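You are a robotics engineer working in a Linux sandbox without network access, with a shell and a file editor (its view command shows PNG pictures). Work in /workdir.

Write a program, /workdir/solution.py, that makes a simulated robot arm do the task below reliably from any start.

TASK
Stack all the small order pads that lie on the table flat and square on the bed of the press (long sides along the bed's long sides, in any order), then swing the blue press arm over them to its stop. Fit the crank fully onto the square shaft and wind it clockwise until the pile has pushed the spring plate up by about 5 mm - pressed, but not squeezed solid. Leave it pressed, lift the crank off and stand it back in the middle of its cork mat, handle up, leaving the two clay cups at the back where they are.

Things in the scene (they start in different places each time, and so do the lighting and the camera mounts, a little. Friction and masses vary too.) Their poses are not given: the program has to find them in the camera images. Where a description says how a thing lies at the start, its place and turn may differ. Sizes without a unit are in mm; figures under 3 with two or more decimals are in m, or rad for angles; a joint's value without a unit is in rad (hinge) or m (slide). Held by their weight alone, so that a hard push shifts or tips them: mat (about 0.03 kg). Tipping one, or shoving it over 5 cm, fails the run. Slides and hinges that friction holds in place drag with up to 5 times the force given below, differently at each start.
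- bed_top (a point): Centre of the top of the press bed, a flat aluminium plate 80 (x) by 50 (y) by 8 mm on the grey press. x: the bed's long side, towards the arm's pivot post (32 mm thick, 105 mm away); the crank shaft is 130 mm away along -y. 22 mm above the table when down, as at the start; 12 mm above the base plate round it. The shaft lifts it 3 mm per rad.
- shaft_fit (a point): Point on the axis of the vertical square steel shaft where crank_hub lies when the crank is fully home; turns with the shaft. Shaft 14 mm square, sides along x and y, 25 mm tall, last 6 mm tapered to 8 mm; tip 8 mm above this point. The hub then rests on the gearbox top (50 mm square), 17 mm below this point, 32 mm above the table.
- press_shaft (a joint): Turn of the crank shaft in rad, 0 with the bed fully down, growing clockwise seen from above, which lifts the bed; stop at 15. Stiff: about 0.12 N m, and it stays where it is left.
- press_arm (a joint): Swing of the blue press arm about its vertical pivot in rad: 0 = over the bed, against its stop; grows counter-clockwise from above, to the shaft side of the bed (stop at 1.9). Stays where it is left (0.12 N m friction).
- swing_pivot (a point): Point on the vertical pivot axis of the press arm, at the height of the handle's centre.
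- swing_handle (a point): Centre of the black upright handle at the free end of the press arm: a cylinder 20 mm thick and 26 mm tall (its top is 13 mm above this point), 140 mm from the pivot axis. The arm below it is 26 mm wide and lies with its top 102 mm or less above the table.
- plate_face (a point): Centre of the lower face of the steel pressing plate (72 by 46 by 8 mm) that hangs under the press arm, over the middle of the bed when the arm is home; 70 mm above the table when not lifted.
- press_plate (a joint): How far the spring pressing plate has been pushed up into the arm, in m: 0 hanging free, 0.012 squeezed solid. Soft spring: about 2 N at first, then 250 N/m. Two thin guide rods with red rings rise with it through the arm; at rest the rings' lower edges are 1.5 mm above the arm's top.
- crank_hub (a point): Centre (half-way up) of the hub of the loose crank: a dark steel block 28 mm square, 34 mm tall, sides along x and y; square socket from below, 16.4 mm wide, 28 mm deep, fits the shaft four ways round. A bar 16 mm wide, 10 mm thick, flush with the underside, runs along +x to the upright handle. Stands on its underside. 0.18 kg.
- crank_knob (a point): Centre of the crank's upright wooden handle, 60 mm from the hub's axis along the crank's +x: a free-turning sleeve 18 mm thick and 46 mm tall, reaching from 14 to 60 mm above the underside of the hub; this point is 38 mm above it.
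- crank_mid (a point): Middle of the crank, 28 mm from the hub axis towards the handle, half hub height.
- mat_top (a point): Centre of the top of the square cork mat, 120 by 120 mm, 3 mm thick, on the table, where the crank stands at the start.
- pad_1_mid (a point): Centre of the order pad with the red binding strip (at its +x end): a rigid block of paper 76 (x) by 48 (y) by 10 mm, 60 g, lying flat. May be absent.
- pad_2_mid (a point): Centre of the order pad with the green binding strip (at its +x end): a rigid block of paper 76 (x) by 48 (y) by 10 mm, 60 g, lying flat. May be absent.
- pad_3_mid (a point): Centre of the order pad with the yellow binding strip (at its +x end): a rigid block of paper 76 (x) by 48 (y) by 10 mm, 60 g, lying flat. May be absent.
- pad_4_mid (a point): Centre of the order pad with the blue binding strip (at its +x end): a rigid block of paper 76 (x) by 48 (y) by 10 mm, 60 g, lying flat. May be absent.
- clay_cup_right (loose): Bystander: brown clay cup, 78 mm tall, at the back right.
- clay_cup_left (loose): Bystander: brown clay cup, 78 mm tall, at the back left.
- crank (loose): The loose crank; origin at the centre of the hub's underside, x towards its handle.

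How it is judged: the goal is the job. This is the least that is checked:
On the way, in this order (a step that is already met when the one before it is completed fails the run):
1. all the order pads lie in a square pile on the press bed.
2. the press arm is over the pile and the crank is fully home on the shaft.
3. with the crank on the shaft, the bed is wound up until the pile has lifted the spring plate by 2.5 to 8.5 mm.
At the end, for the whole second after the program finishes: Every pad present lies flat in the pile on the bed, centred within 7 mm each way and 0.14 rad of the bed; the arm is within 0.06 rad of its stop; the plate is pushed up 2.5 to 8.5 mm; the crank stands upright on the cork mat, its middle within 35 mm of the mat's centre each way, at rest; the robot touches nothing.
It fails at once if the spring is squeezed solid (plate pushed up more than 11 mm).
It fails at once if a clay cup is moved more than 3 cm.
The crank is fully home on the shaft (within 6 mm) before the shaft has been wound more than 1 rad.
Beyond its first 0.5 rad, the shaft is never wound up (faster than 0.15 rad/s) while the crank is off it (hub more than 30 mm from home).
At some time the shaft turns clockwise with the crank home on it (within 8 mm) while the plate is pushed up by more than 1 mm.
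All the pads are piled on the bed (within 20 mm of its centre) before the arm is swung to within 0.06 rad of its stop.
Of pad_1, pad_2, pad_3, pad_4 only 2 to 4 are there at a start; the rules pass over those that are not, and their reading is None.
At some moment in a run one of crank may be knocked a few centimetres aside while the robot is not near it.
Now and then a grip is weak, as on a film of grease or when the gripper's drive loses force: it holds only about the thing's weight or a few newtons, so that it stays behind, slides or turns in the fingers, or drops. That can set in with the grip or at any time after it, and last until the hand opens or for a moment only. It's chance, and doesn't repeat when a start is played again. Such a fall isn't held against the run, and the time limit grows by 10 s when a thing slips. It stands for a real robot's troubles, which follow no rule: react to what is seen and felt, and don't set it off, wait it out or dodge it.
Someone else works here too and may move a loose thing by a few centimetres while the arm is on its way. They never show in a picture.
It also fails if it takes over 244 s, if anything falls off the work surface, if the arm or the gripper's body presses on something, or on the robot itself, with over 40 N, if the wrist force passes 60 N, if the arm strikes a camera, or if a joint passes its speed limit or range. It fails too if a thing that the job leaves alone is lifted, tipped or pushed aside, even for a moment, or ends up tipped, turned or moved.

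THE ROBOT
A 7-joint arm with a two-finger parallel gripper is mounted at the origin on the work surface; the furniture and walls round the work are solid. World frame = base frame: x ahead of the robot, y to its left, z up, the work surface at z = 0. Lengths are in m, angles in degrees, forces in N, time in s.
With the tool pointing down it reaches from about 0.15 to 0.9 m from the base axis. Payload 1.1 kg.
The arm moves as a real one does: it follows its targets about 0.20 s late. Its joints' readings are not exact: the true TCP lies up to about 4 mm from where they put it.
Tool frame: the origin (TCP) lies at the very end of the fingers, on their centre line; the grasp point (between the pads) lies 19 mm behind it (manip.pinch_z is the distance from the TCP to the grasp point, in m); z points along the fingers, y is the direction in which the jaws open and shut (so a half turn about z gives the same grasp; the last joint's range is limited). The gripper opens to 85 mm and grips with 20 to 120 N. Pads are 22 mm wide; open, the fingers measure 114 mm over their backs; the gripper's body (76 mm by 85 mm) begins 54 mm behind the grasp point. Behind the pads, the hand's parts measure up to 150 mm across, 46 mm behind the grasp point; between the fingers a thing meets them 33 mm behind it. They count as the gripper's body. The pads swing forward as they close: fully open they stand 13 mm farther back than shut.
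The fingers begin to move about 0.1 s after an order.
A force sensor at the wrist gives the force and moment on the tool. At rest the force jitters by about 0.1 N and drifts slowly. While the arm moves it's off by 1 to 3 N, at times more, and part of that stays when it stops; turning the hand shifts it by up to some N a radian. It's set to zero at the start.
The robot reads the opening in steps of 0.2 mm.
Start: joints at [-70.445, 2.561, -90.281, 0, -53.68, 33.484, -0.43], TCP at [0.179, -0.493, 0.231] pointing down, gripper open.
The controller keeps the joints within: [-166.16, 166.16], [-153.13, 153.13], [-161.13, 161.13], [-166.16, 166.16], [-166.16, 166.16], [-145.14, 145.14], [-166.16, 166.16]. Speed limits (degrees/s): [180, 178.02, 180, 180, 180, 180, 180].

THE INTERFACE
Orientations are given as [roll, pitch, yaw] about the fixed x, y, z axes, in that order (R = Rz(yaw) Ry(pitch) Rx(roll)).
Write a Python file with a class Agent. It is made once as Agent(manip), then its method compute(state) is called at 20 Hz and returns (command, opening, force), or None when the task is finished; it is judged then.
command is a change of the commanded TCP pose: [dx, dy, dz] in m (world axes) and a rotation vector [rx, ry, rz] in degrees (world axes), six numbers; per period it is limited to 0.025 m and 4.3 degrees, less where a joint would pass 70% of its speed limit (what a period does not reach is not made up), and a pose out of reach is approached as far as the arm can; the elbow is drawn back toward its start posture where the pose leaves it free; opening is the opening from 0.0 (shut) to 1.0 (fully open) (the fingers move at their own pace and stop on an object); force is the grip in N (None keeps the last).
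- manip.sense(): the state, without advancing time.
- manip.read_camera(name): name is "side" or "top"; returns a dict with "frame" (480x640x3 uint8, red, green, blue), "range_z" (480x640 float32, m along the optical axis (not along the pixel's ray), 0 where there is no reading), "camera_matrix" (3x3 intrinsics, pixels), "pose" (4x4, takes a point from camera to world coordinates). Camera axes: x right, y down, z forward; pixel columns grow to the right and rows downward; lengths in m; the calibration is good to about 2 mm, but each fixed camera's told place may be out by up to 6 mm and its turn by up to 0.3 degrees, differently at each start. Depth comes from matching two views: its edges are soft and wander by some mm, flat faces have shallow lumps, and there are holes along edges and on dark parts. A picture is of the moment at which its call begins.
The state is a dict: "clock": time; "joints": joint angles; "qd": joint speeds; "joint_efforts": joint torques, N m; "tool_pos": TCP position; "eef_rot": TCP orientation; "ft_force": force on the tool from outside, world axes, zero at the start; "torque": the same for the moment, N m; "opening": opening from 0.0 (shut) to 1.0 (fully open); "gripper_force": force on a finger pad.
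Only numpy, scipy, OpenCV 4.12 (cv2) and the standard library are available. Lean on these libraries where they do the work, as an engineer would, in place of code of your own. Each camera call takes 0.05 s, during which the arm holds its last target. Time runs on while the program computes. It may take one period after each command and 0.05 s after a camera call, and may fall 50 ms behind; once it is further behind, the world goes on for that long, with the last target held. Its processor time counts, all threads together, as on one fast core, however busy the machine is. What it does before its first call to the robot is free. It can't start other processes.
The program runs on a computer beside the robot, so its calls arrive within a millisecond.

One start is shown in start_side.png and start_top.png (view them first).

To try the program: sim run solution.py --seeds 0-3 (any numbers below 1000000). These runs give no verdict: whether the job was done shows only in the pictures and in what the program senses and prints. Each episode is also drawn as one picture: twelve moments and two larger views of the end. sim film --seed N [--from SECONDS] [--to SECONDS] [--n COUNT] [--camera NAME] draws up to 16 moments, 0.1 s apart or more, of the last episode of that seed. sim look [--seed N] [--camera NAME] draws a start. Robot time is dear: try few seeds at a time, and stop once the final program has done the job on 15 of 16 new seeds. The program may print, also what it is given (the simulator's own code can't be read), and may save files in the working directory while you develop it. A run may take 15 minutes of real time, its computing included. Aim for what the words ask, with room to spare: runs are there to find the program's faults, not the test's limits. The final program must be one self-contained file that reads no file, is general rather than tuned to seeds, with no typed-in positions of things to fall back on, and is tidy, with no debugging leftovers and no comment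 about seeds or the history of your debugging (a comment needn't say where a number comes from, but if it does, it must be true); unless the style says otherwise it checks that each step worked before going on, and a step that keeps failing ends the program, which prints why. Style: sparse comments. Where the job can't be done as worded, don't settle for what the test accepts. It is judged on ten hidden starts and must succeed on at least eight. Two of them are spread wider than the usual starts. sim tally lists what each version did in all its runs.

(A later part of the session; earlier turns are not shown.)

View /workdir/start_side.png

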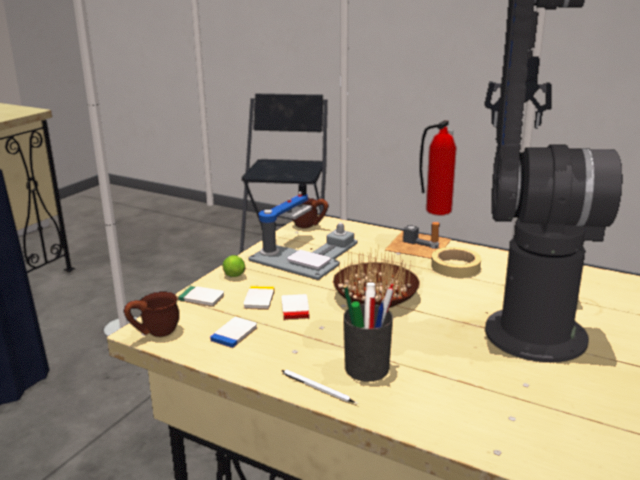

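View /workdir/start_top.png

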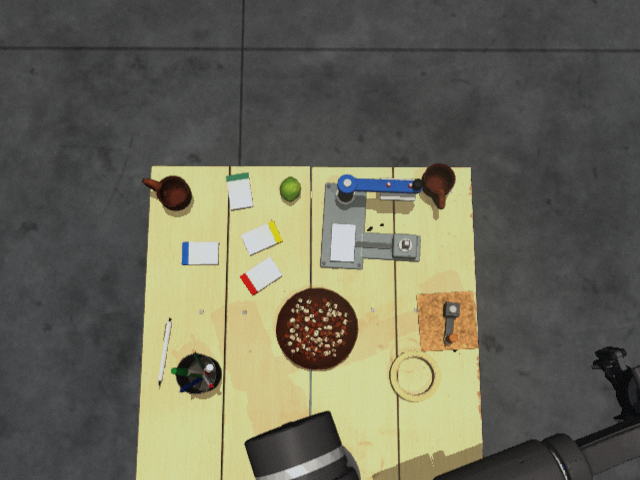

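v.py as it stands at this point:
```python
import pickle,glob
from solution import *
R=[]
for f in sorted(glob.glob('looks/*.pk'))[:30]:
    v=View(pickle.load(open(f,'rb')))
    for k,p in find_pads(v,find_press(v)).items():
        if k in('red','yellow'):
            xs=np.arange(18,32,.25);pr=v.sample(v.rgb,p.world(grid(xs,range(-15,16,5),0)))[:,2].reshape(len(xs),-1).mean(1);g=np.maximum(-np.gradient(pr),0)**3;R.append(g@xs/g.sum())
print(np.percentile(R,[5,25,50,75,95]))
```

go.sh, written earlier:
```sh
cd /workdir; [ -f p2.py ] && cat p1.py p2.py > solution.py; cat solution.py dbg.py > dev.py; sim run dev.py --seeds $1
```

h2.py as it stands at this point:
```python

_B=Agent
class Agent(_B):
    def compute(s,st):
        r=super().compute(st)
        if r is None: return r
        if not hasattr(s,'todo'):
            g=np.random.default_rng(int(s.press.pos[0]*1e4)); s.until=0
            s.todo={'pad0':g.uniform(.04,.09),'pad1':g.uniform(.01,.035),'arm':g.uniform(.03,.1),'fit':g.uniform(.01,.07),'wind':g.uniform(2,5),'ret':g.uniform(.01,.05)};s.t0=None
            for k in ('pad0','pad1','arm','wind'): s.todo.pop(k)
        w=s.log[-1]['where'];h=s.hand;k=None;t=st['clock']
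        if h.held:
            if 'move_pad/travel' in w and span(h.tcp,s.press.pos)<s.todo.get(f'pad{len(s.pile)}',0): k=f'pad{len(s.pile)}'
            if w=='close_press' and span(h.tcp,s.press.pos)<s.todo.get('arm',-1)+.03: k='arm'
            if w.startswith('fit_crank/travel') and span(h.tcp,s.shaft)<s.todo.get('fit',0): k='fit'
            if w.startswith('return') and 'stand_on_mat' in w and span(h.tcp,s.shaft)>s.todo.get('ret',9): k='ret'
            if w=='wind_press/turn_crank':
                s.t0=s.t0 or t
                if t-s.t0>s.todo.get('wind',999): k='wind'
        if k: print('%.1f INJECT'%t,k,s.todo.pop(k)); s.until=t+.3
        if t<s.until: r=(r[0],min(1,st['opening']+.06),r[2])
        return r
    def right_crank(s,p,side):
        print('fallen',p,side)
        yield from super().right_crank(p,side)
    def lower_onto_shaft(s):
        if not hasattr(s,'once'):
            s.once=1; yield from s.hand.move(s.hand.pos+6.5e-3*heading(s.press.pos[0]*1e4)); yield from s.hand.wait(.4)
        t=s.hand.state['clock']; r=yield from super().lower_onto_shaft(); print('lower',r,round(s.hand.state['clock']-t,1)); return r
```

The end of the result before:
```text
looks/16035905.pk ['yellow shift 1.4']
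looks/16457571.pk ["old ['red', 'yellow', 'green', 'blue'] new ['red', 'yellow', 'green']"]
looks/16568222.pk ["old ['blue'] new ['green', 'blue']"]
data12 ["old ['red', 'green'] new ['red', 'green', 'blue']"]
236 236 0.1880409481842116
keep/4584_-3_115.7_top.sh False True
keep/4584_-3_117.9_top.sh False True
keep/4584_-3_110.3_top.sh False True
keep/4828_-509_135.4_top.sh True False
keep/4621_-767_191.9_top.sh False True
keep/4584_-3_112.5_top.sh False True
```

```bash
cd /workdir; sed -i "/for k in ('pad0','pad1','arm','wind')/s/('pad0','pad1','arm','wind')/('arm','ret')/" h2.py; cat solution.py dbg.py h2.py > x.py; sim run x.py --seeds 12 | grep -v "crank rel\|drawn"; sim run solution.py --seeds 115 | grep -v drawn
```

```text
seed 12: ran (218.12 s, 3.12 s of it while the program computed)
  peaks (forces smoothed over 0.04 s; joint_speed as a share of its limit): {'wrist_N': 23.45, 'joint_speed': 0.57}; upsets: ['crank knocked at 9.8 s']
  printed:
    18 red pad grasp [  0.   0. -11.] 0.048 0.064 merit 10.0
    23.5 INJECT pad0 0.06470301314337022
    24 s, pile the pads: the thing slipped out of the fingers
      pad 0 [-11.3  58.6  16.8] 0.071
    27 red pad grasp [  0.   0. -18.] 0.076 0.085 merit 6.0
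      pad 0 [ 1.2 -1.7 32. ] -0.029
    The red pad is on the pile, 2.0 mm off centre
    39 yellow pad grasp [  0.   0. -11.] 0.048 0.064 merit 10.0
    48.0 INJECT pad1 0.0329245920303533
    48 s, pile the pads: the thing slipped out of the fingers
      pad 1 [-4.3  5.2 42. ] 0.007
    52 yellow pad grasp [  0.   0. -11.] 0.048 0.064 merit 10.0
      pad 1 [ 0.7 -0.5 42. ] 0.001
    The yellow pad is on the pile, 0.9 mm off centre
    62 green pad grasp [  0.   0. -11.] 0.048 0.064 merit 10.0
      pad 2 [ 0.7 -0.6 52. ] -0.007
    The green pad is on the pile, 0.9 mm off centre
    76 blue pad grasp [  0.   0. -11.] 0.048 0.064 merit 10.0
      pad 3 [ 0.1 -0.6 62. ] -0.006
    The blue pad is on the pile, 0.6 mm off centre
    The press arm is 0.002 rad from its stop
    110.7 INJECT fit 0.0542714327076394
    111 s, fit the crank: the thing slipped out of the fingers
    fallen Pose(pos=array([ 0.4937334 , -0.26359229,  0.0032647 ]), yaw=np.float64(4.112301765994841)) -1
    fallen Pose(pos=array([ 0.36326184, -0.26830215,  0.00334162]), yaw=np.float64(4.029918296609982)) -1
    lower True 10.4
    181.1 INJECT wind 3.968015819377297
    181 s, wind the press: the thing slipped out of the fingers
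    The plate is up 5.0 mm by the turns, 5.4 mm by the rings
    The crank stands on the mat, 0.4 mm off centre
    Done at 216 s with 4 pads pressed
    key 5105_-856 offset [-0.3 -4.4  2.8]
1 run
seed 115: ran (124.43 s, 0.83 s of it while the program computed)
  peaks (forces smoothed over 0.04 s; joint_speed as a share of its limit): {'wrist_N': 24.11, 'joint_speed': 0.5}; upsets: ['crank knocked at 7.9 s']
  printed:
    The red pad is on the pile, 0.8 mm off centre
    34 s: weak grip on the green pad, taking a fresh hold
    The green pad is on the pile, 1.0 mm off centre
    The blue pad is on the pile, 0.9 mm off centre
    The press arm is 0.001 rad from its stop
    The plate is up 5.0 mm by the turns, 4.9 mm by the rings
    The crank stands on the mat, 0.5 mm off centre
    Done at 123 s with 3 pads pressed
1 run
```

```bash
cd /workdir; sim run solution.py --seeds 300-307 | grep -v drawn > r1.txt; cat r1.txt
```

```bash
cd /workdir; sim run solution.py --seeds 308-315 | grep -v drawn > r2.txt; cat r2.txt; cat > v.py <<'E'
import cv2,glob,numpy as np
for n,rng in(('m.png',range(300,308)),('m2.png',range(308,316))):
    T=[]
    for s in rng:
        im=cv2.imread(sorted(glob.glob(f'pics/film_*_{s}.png'))[-1]);t=np.hstack([im[800:1060,110:480],im[800:1060,690:1060]]);t=cv2.resize(t,None,fx=1.3,fy=1.3);cv2.putText(t,str(s),(5,20),0,.7,(255,255,255),2);T.append(t)
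    cv2.imwrite(n,np.vstack([np.hstack(T[i:i+2]) for i in range(0,8,2)]))
E
python3 v.py
```

View /workdir/m.png

View /workdir/m2.png

```text
seed 300: ran (137.52 s, 1.47 s of it while the program computed)
  peaks (forces smoothed over 0.04 s; joint_speed as a share of its limit): {'wrist_N': 22.53, 'joint_speed': 0.55}; upsets: ['pad_1 was moved 15 mm at 18.8 s']
  printed:
    21 s, pile the pads: the red pad has been moved
    The red pad is on the pile, 0.3 mm off centre
    The yellow pad is on the pile, 0.3 mm off centre
    The green pad is on the pile, 0.9 mm off centre
    The blue pad is on the pile, 0.7 mm off centre
    The press arm is 0.002 rad from its stop
    The plate is up 5.0 mm by the turns, 5.1 mm by the rings
    The crank stands on the mat, 1.2 mm off centre
    Done at 136 s with 4 pads pressed
seed 301: ran (132.07 s, 1.38 s of it while the program computed)
  peaks (forces smoothed over 0.04 s; joint_speed as a share of its limit): {'wrist_N': 24.05, 'joint_speed': 0.49}; upsets: ['pad_1 was moved 23 mm at 18.3 s']
  printed:
    The yellow pad is on the pile, 0.6 mm off centre
    The green pad is on the pile, 1.9 mm off centre
    The blue pad is on the pile, 1.0 mm off centre
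    The red pad is on the pile, 0.6 mm off centre
    The press arm is 0.001 rad from its stop
    The plate is up 5.0 mm by the turns, 5.0 mm by the rings
    The crank stands on the mat, 0.5 mm off centre
    Done at 131 s with 4 pads pressed
seed 302: ran (133.34 s, 1.64 s of it while the program computed)
  peaks (forces smoothed over 0.04 s; joint_speed as a share of its limit): {'wrist_N': 23.57, 'joint_speed': 0.59}; upsets: ['pad_1 was moved 35 mm at 2.3 s']
  printed:
    The yellow pad is on the pile, 1.1 mm off centre
    The green pad is on the pile, 1.2 mm off centre
    The blue pad is on the pile, 2.0 mm off centre
    The red pad is on the pile, 0.8 mm off centre
    The press arm is 0.000 rad from its stop
    The plate is up 5.0 mm by the turns, 4.8 mm by the rings
    122 s: weak grip on the crank, taking a fresh hold
    The crank stands on the mat, 1.2 mm off centre
    Done at 132 s with 4 pads pressed
seed 303: ran (132.62 s, 1.52 s of it while the program computed)
  peaks (forces smoothed over 0.04 s; joint_speed as a share of its limit): {'wrist_N': 26.64, 'joint_speed': 0.53}; upsets: ['crank knocked at 52.0 s']
  printed:
    The red pad is on the pile, 0.9 mm off centre
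    33 s: weak grip on the yellow pad, taking a fresh hold
    The yellow pad is on the pile, 0.5 mm off centre
    The green pad is on the pile, 0.9 mm off centre
    The blue pad is on the pile, 2.0 mm off centre
    The press arm is 0.000 rad from its stop
    The plate is up 5.0 mm by the turns, 5.1 mm by the rings
    The crank stands on the mat, 0.8 mm off centre
    Done at 131 s with 4 pads pressed
seed 304: ran (131.8 s, 1.35 s of it while the program computed)
  peaks (forces smoothed over 0.04 s; joint_speed as a share of its limit): {'wrist_N': 23.48, 'joint_speed': 0.55}
  printed:
    The red pad is on the pile, 0.7 mm off centre
    The yellow pad is on the pile, 0.3 mm off centre
    The green pad is on the pile, 0.4 mm off centre
    The blue pad is on the pile, 1.8 mm off centre
    The press arm is 0.001 rad from its stop
    The plate is up 5.0 mm by the turns, 5.2 mm by the rings
    The crank stands on the mat, 0.8 mm off centre
    Done at 130 s with 4 pads pressed
seed 305: ran (132.26 s, 1.46 s of it while the program computed)
  peaks (forces smoothed over 0.04 s; joint_speed as a share of its limit): {'wrist_N': 22.78, 'joint_speed': 0.55}; upsets: ['pad_1 was moved 32 mm at 5.3 s', 'crank knocked at 15.3 s']
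  printed:
    The red pad is on the pile, 0.9 mm off centre
    The green pad is on the pile, 1.3 mm off centre
    The press arm is 0.001 rad from its stop
    100 s, wind the press: the crank is not in sight, standing or on its side
    106 s, wind the press: the crank is not in sight, standing or on its side
    112 s, wind the press: the crank is not in sight, standing or on its side
    118 s, wind the press: the crank is not in sight, standing or on its side
    124 s, wind the press: the crank is not in sight, standing or on its side
    130 s, wind the press: the crank is not in sight, standing or on its side
    Stopped at 131 s: could not wind the press: the crank is not in sight, standing or on its side
seed 306: ran (115.6 s, 1.05 s of it while the program computed)
  peaks (forces smoothed over 0.04 s; joint_speed as a share of its limit): {'wrist_N': 27.17, 'joint_speed': 0.53}; upsets: ['pad_1 was moved 31 mm at 2.5 s']
  printed:
    The red pad is on the pile, 0.7 mm off centre
    The blue pad is on the pile, 0.5 mm off centre
    The press arm is 0.003 rad from its stop
    The plate is up 5.0 mm by the turns, 5.3 mm by the rings
    The crank stands on the mat, 0.6 mm off centre
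    Done at 114 s with 2 pads pressed
seed 307: ran (117.02 s, 1.62 s of it while the program computed)
  peaks (forces smoothed over 0.04 s; joint_speed as a share of its limit): {'wrist_N': 22.19, 'joint_speed': 0.5}
  printed:
    The yellow pad is on the pile, 0.7 mm off centre
    The green pad is on the pile, 1.0 mm off centre
    The press arm is 0.003 rad from its stop
    The plate is up 5.0 mm by the turns, 5.2 mm by the rings
    The crank stands on the mat, 0.8 mm off centre
    Done at 115 s with 2 pads pressed
8 run
```

```text
seed 308: ran (136.82 s, 1.68 s of it while the program computed)
  peaks (forces smoothed over 0.04 s; joint_speed as a share of its limit): {'wrist_N': 25.91, 'joint_speed': 0.51}; upsets: ['pad_1 was moved 21 mm at 2.2 s', 'crank knocked at 16.0 s']
  printed:
    The yellow pad is on the pile, 0.5 mm off centre
    The green pad is on the pile, 0.7 mm off centre
    The red pad is on the pile, 0.6 mm off centre
    61 s: weak grip on the blue pad, taking a fresh hold
    61 s: weak grip on the blue pad, taking a fresh hold
    The blue pad is on the pile, 0.4 mm off centre
    The press arm is 0.000 rad from its stop
    The plate is up 5.1 mm by the turns, 5.0 mm by the rings
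    The crank stands on the mat, 0.2 mm off centre
    Done at 135 s with 4 pads pressed
seed 309: ran (124.27 s, 1.92 s of it while the program computed)
  peaks (forces smoothed over 0.04 s; joint_speed as a share of its limit): {'wrist_N': 28.51, 'joint_speed': 0.58}; upsets: ['crank knocked at 15.4 s']
  printed:
    The red pad is on the pile, 0.8 mm off centre
    The blue pad is on the pile, 1.0 mm off centre
    The yellow pad is on the pile, 1.6 mm off centre
    The press arm is 0.002 rad from its stop
    The plate is up 5.1 mm by the turns, 4.7 mm by the rings
    The crank stands on the mat, 1.7 mm off centre
    Done at 123 s with 3 pads pressed
seed 310: ran (132.95 s, 1.85 s of it while the program computed)
  peaks (forces smoothed over 0.04 s; joint_speed as a share of its limit): {'wrist_N': 24.15, 'joint_speed': 0.53}
  printed:
    The red pad is on the pile, 0.4 mm off centre
    The yellow pad is on the pile, 0.3 mm off centre
    The green pad is on the pile, 0.9 mm off centre
    The blue pad is on the pile, 1.1 mm off centre
    The press arm is 0.004 rad from its stop
    The plate is up 5.0 mm by the turns, 5.1 mm by the rings
    The crank stands on the mat, 0.8 mm off centre
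    Done at 131 s with 4 pads pressed
seed 311: ran (115.12 s, 1.22 s of it while the program computed)
  peaks (forces smoothed over 0.04 s; joint_speed as a share of its limit): {'wrist_N': 24.13, 'joint_speed': 0.52}; upsets: ['crank knocked at 41.2 s']
  printed:
    The yellow pad is on the pile, 0.3 mm off centre
    The blue pad is on the pile, 0.5 mm off centre
    The press arm is 0.005 rad from its stop
    The plate is up 5.0 mm by the turns, 5.0 mm by the rings
    The crank stands on the mat, 0.2 mm off centre
    Done at 113 s with 2 pads pressed
seed 312: ran (121.08 s, 1.23 s of it while the program computed)
  peaks (forces smoothed over 0.04 s; joint_speed as a share of its limit): {'wrist_N': 26.45, 'joint_speed': 0.57}; upsets: ['pad_1 was moved 31 mm at 3.2 s', 'crank knocked at 10.1 s']
  printed:
    The green pad is on the pile, 0.7 mm off centre
    The red pad is on the pile, 0.7 mm off centre
    The yellow pad is on the pile, 0.4 mm off centre
    The press arm is 0.002 rad from its stop
    The plate is up 5.0 mm by the turns, 5.3 mm by the rings
    The crank stands on the mat, 1.6 mm off centre
    Done at 119 s with 3 pads pressed
seed 313: ran (124.22 s, 0.92 s of it while the program computed)
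  peaks (forces smoothed over 0.04 s; joint_speed as a share of its limit): {'wrist_N': 22.48, 'joint_speed': 0.51}; upsets: ['pad_1 was moved 16 mm at 2.3 s', 'crank knocked at 25.0 s']
  printed:
    The yellow pad is on the pile, 1.1 mm off centre
    The blue pad is on the pile, 0.5 mm off centre
    The red pad is on the pile, 1.1 mm off centre
    The press arm is 0.000 rad from its stop
    The plate is up 5.0 mm by the turns, 5.1 mm by the rings
    The crank stands on the mat, 0.6 mm off centre
    Done at 123 s with 3 pads pressed
seed 314: ran (135.6 s, 1.75 s of it while the program computed)
  peaks (forces smoothed over 0.04 s; joint_speed as a share of its limit): {'wrist_N': 32.68, 'joint_speed': 0.54}; upsets: ['pad_1 was moved 18 mm at 2.7 s', 'crank knocked at 28.5 s']
  printed:
    23 s: weak grip on the red pad, taking a fresh hold
    The red pad is on the pile, 1.0 mm off centre
    36 s: weak grip on the green pad, taking a fresh hold
    The green pad is on the pile, 0.7 mm off centre
    The blue pad is on the pile, 0.9 mm off centre
    The yellow pad is on the pile, 0.4 mm off centre
    The press arm is 0.001 rad from its stop
    The plate is up 5.0 mm by the turns, 5.4 mm by the rings
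    The crank stands on the mat, 1.2 mm off centre
    Done at 134 s with 4 pads pressed
seed 315: ran (115.31 s, 1.46 s of it while the program computed)
  peaks (forces smoothed over 0.04 s; joint_speed as a share of its limit): {'wrist_N': 22.72, 'joint_speed': 0.55}; upsets: ['crank knocked at 8.8 s']
  printed:
    The green pad is on the pile, 0.6 mm off centre
    The blue pad is on the pile, 1.0 mm off centre
    The press arm is 0.003 rad from its stop
    The plate is up 5.0 mm by the turns, 4.9 mm by the rings
    The crank stands on the mat, 1.5 mm off centre
    Done at 114 s with 2 pads pressed
8 run
```

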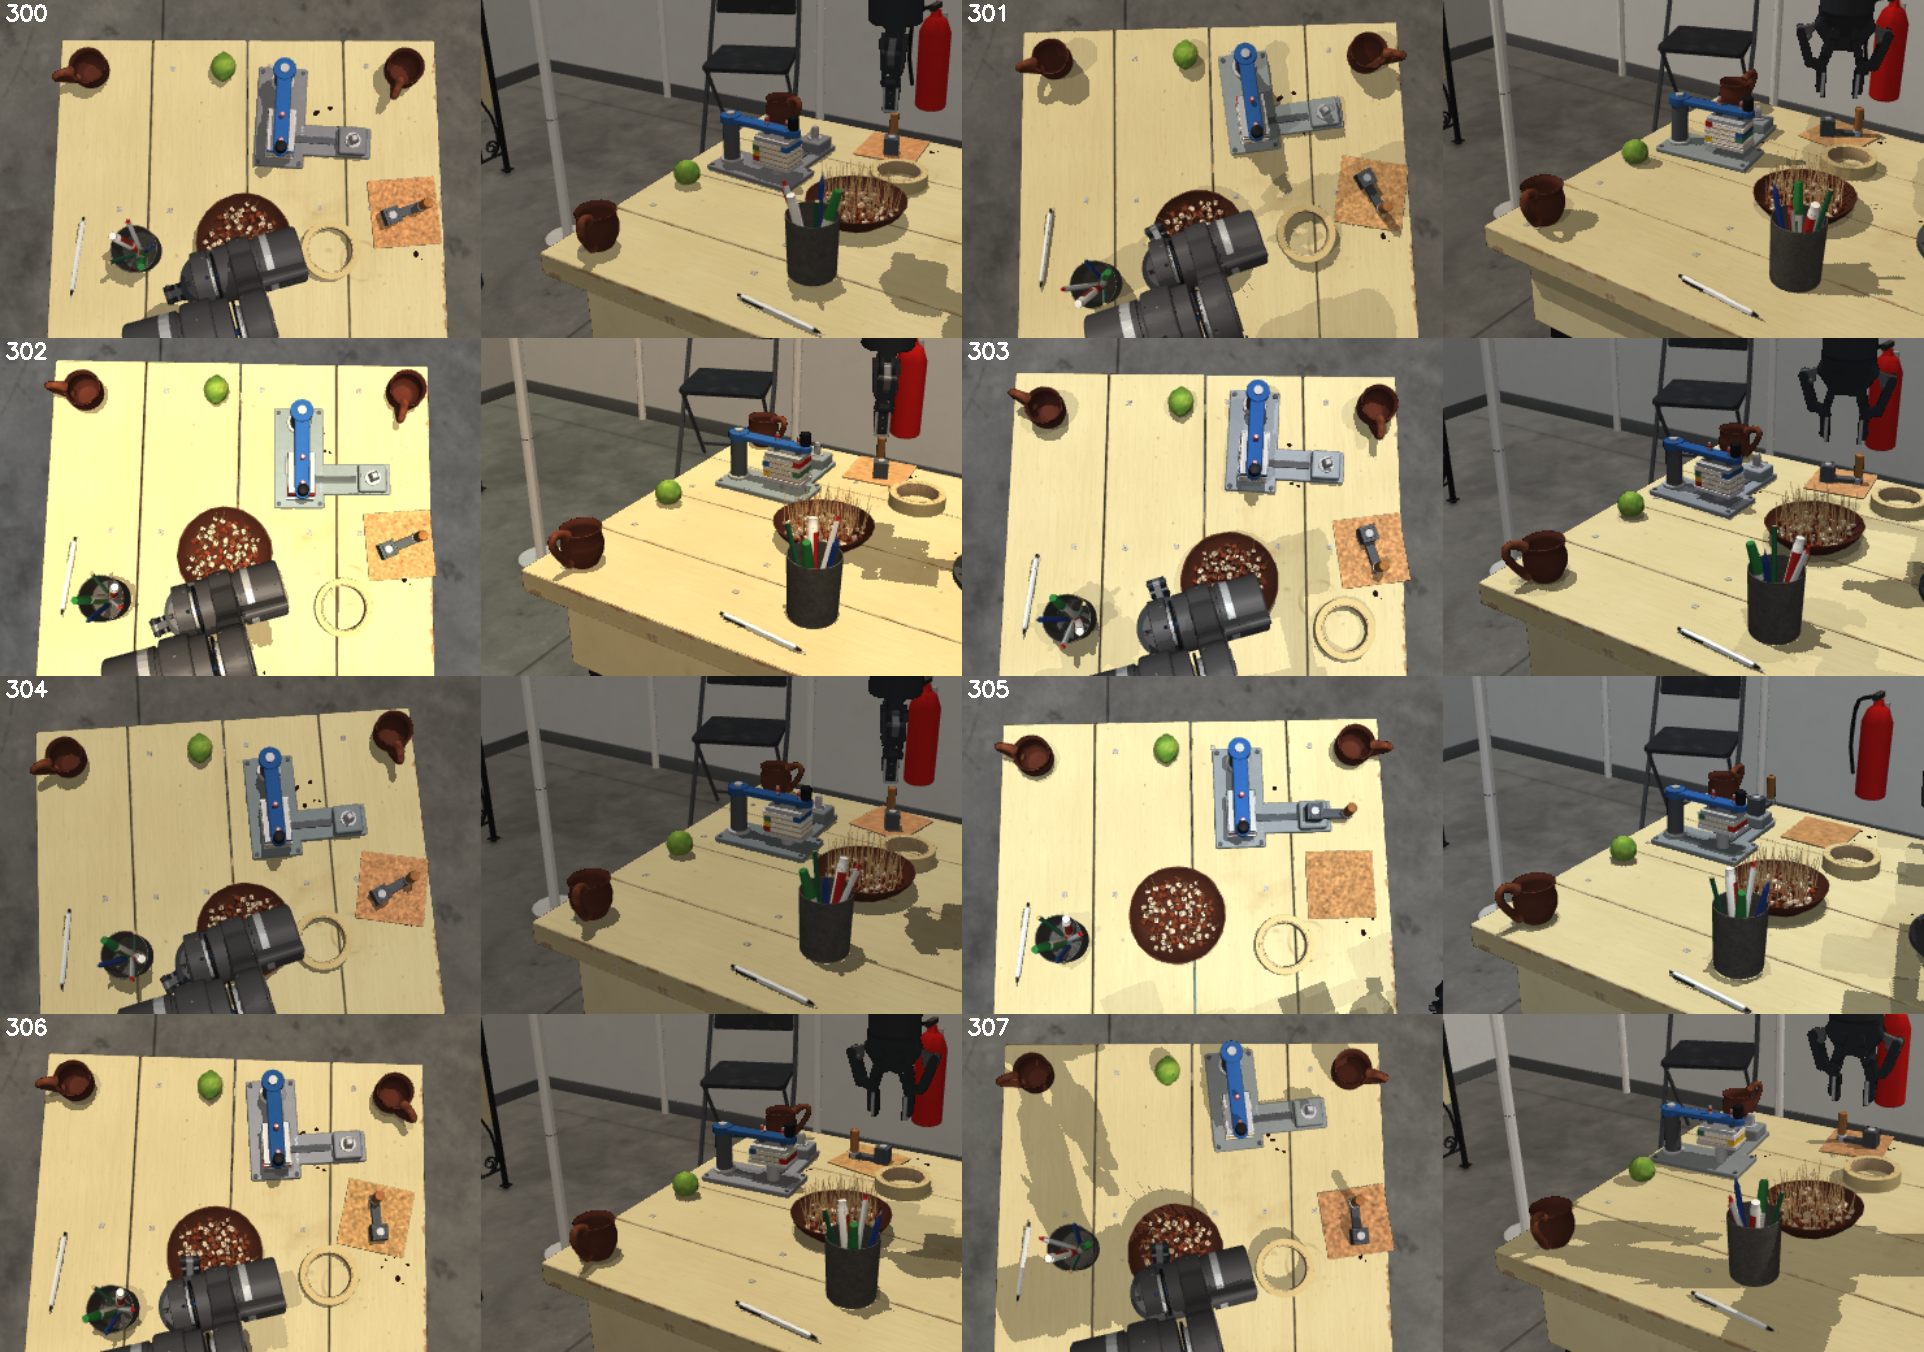

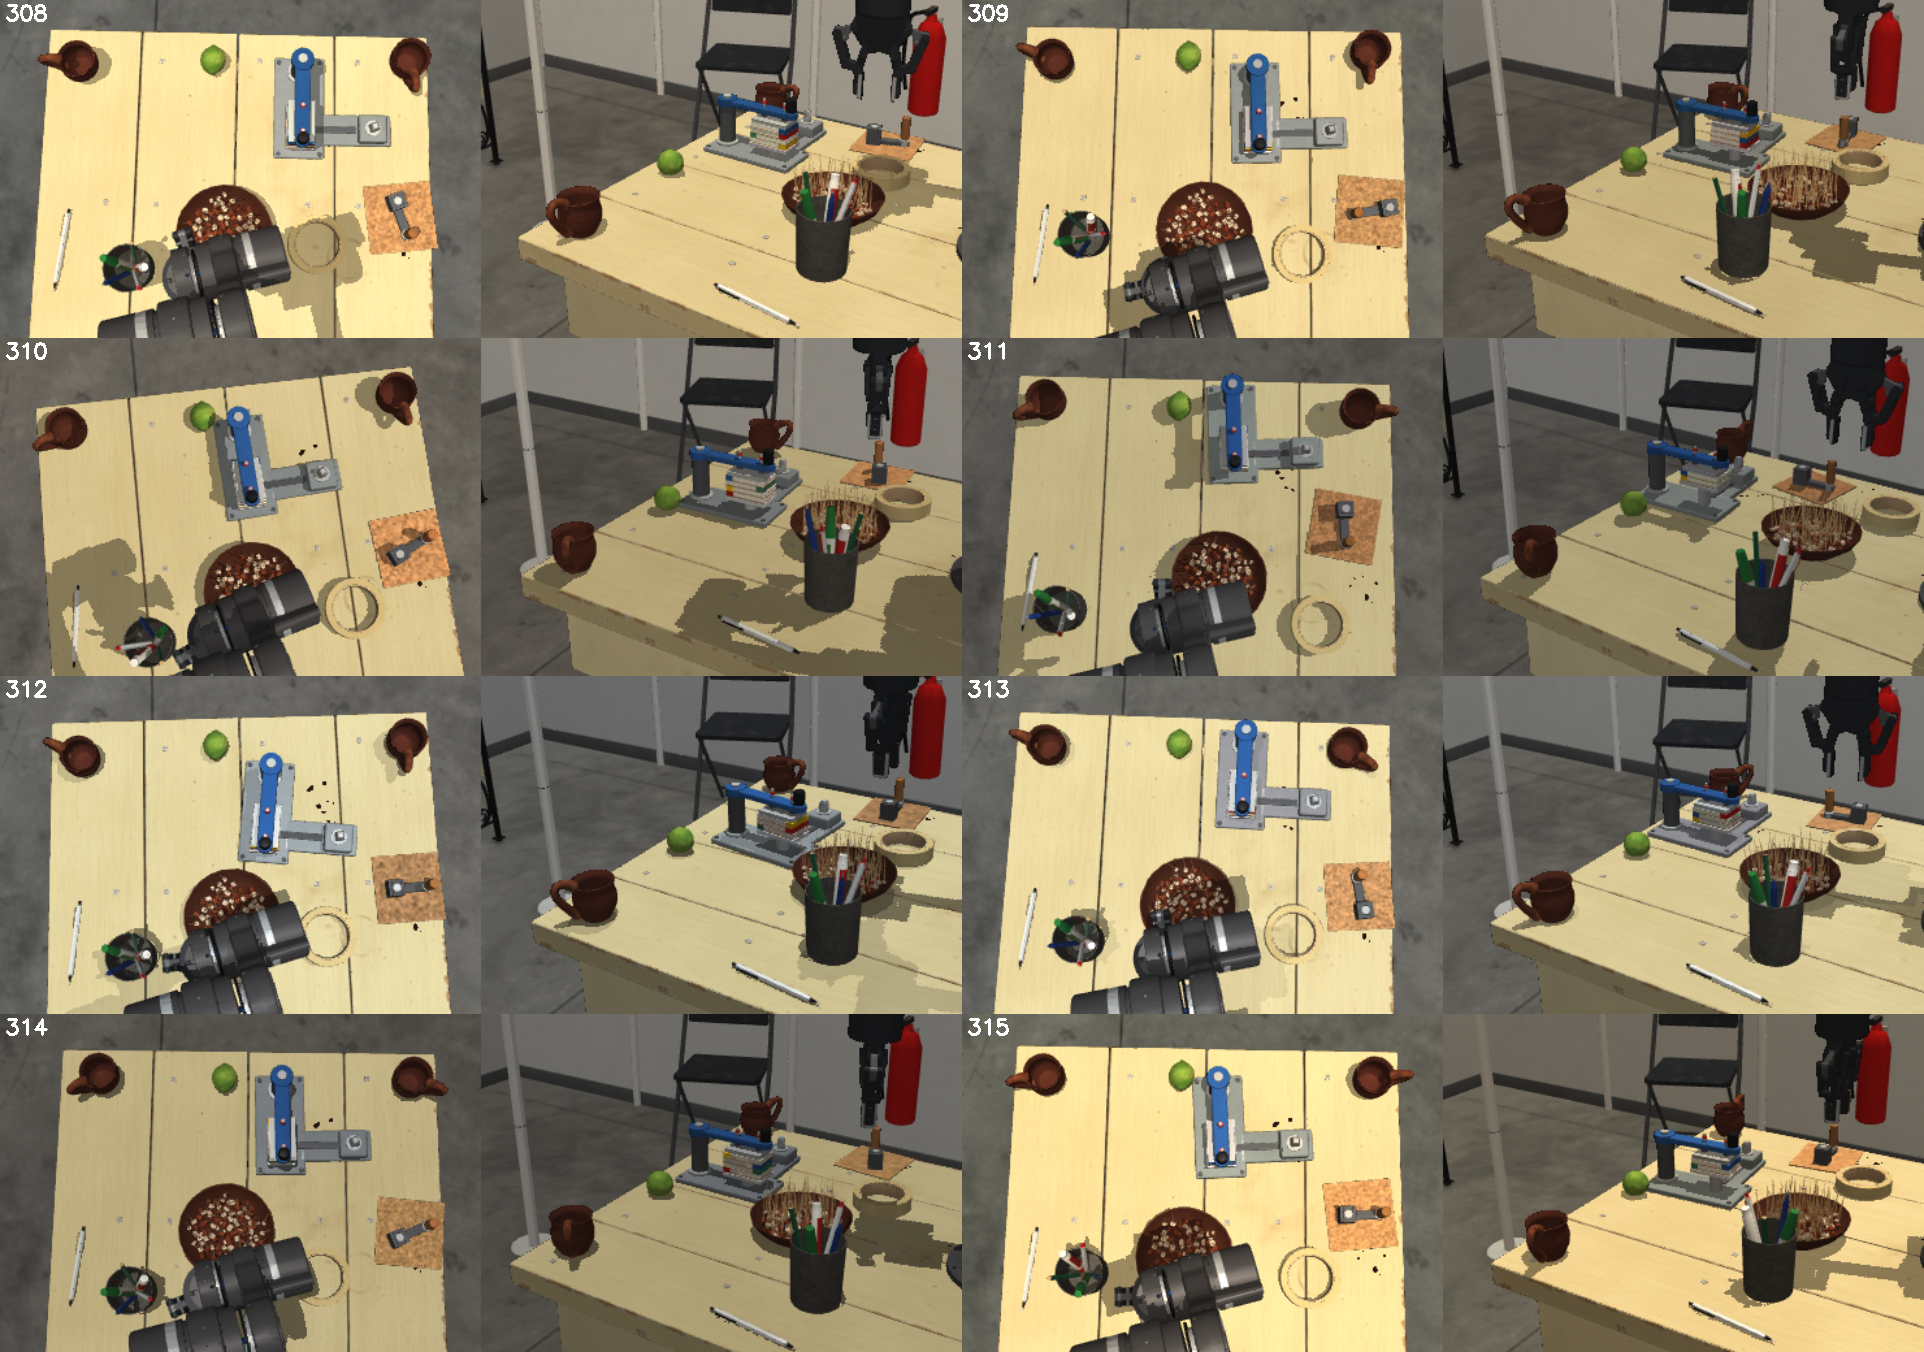

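```bash
cd /workdir; sim tally solution.py | tail -12; grep -n "open(\|DBG\|seed" solution.py | grep -v "hand.open\|self.open\|def open"; mkdir -p dev; mv -t dev data looks logs keep old *.pk m.png m2.png r1.txt r2.txt go.sh $(ls *.py | grep -v '^solution.py$'); rm -rf __pycache__; ls; wc -l solution.py
```

```text
version 5, e2.py: 1 runs, on seeds 1; peak wrist force 0 N, highest fall 0 mm, largest shift of a thing to be left alone 1 mm
version 6, dev.py: 4 runs, on seeds 0-3; peak wrist force 62 N, highest fall 0 mm, largest shift of a thing to be left alone 1 mm
version 7, dev.py: 4 runs, on seeds 0-3; peak wrist force 30 N, highest fall 0 mm, largest shift of a thing to be left alone 1 mm
version 8, dev.py: 6 runs, on seeds 4-9; peak wrist force 27 N, highest fall 0 mm, largest shift of a thing to be left alone 1 mm
version 9, x.py: 1 runs, on seeds 3; peak wrist force 26 N, highest fall 0 mm, largest shift of a thing to be left alone 1 mm
version 10, x.py: 4 runs, on seeds 10-13; peak wrist force 24 N, highest fall 51 mm, largest shift of a thing to be left alone 1 mm
version 11, x.py: 3 runs, on seeds 10,13-14; peak wrist force 34 N, highest fall 49 mm, largest shift of a thing to be left alone 1 mm
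version 12, x.py: 1 runs, on seeds 13; peak wrist force 22 N, highest fall 41 mm, largest shift of a thing to be left alone 1 mm
version 13, solution.py: 16 runs, on seeds 100-115; peak wrist force 30 N, highest fall 0 mm, largest shift of a thing to be left alone 1 mm
version 14, grab2.py: 60 runs, on seeds 200-259; peak wrist force 0 N, highest fall 0 mm, largest shift of a thing to be left alone 1 mm
version 15, x.py: 1 runs, on seeds 12; peak wrist force 23 N, highest fall 16 mm, largest shift of a thing to be left alone 1 mm
version 16, solution.py as it stands: 17 runs, on seeds 115,300-315; peak wrist force 33 N, highest fall 0 mm, largest shift of a thing to be left alone 1 mm
dev
pics
solution.py
start_side.png
start_top.png
1219 solution.py
```

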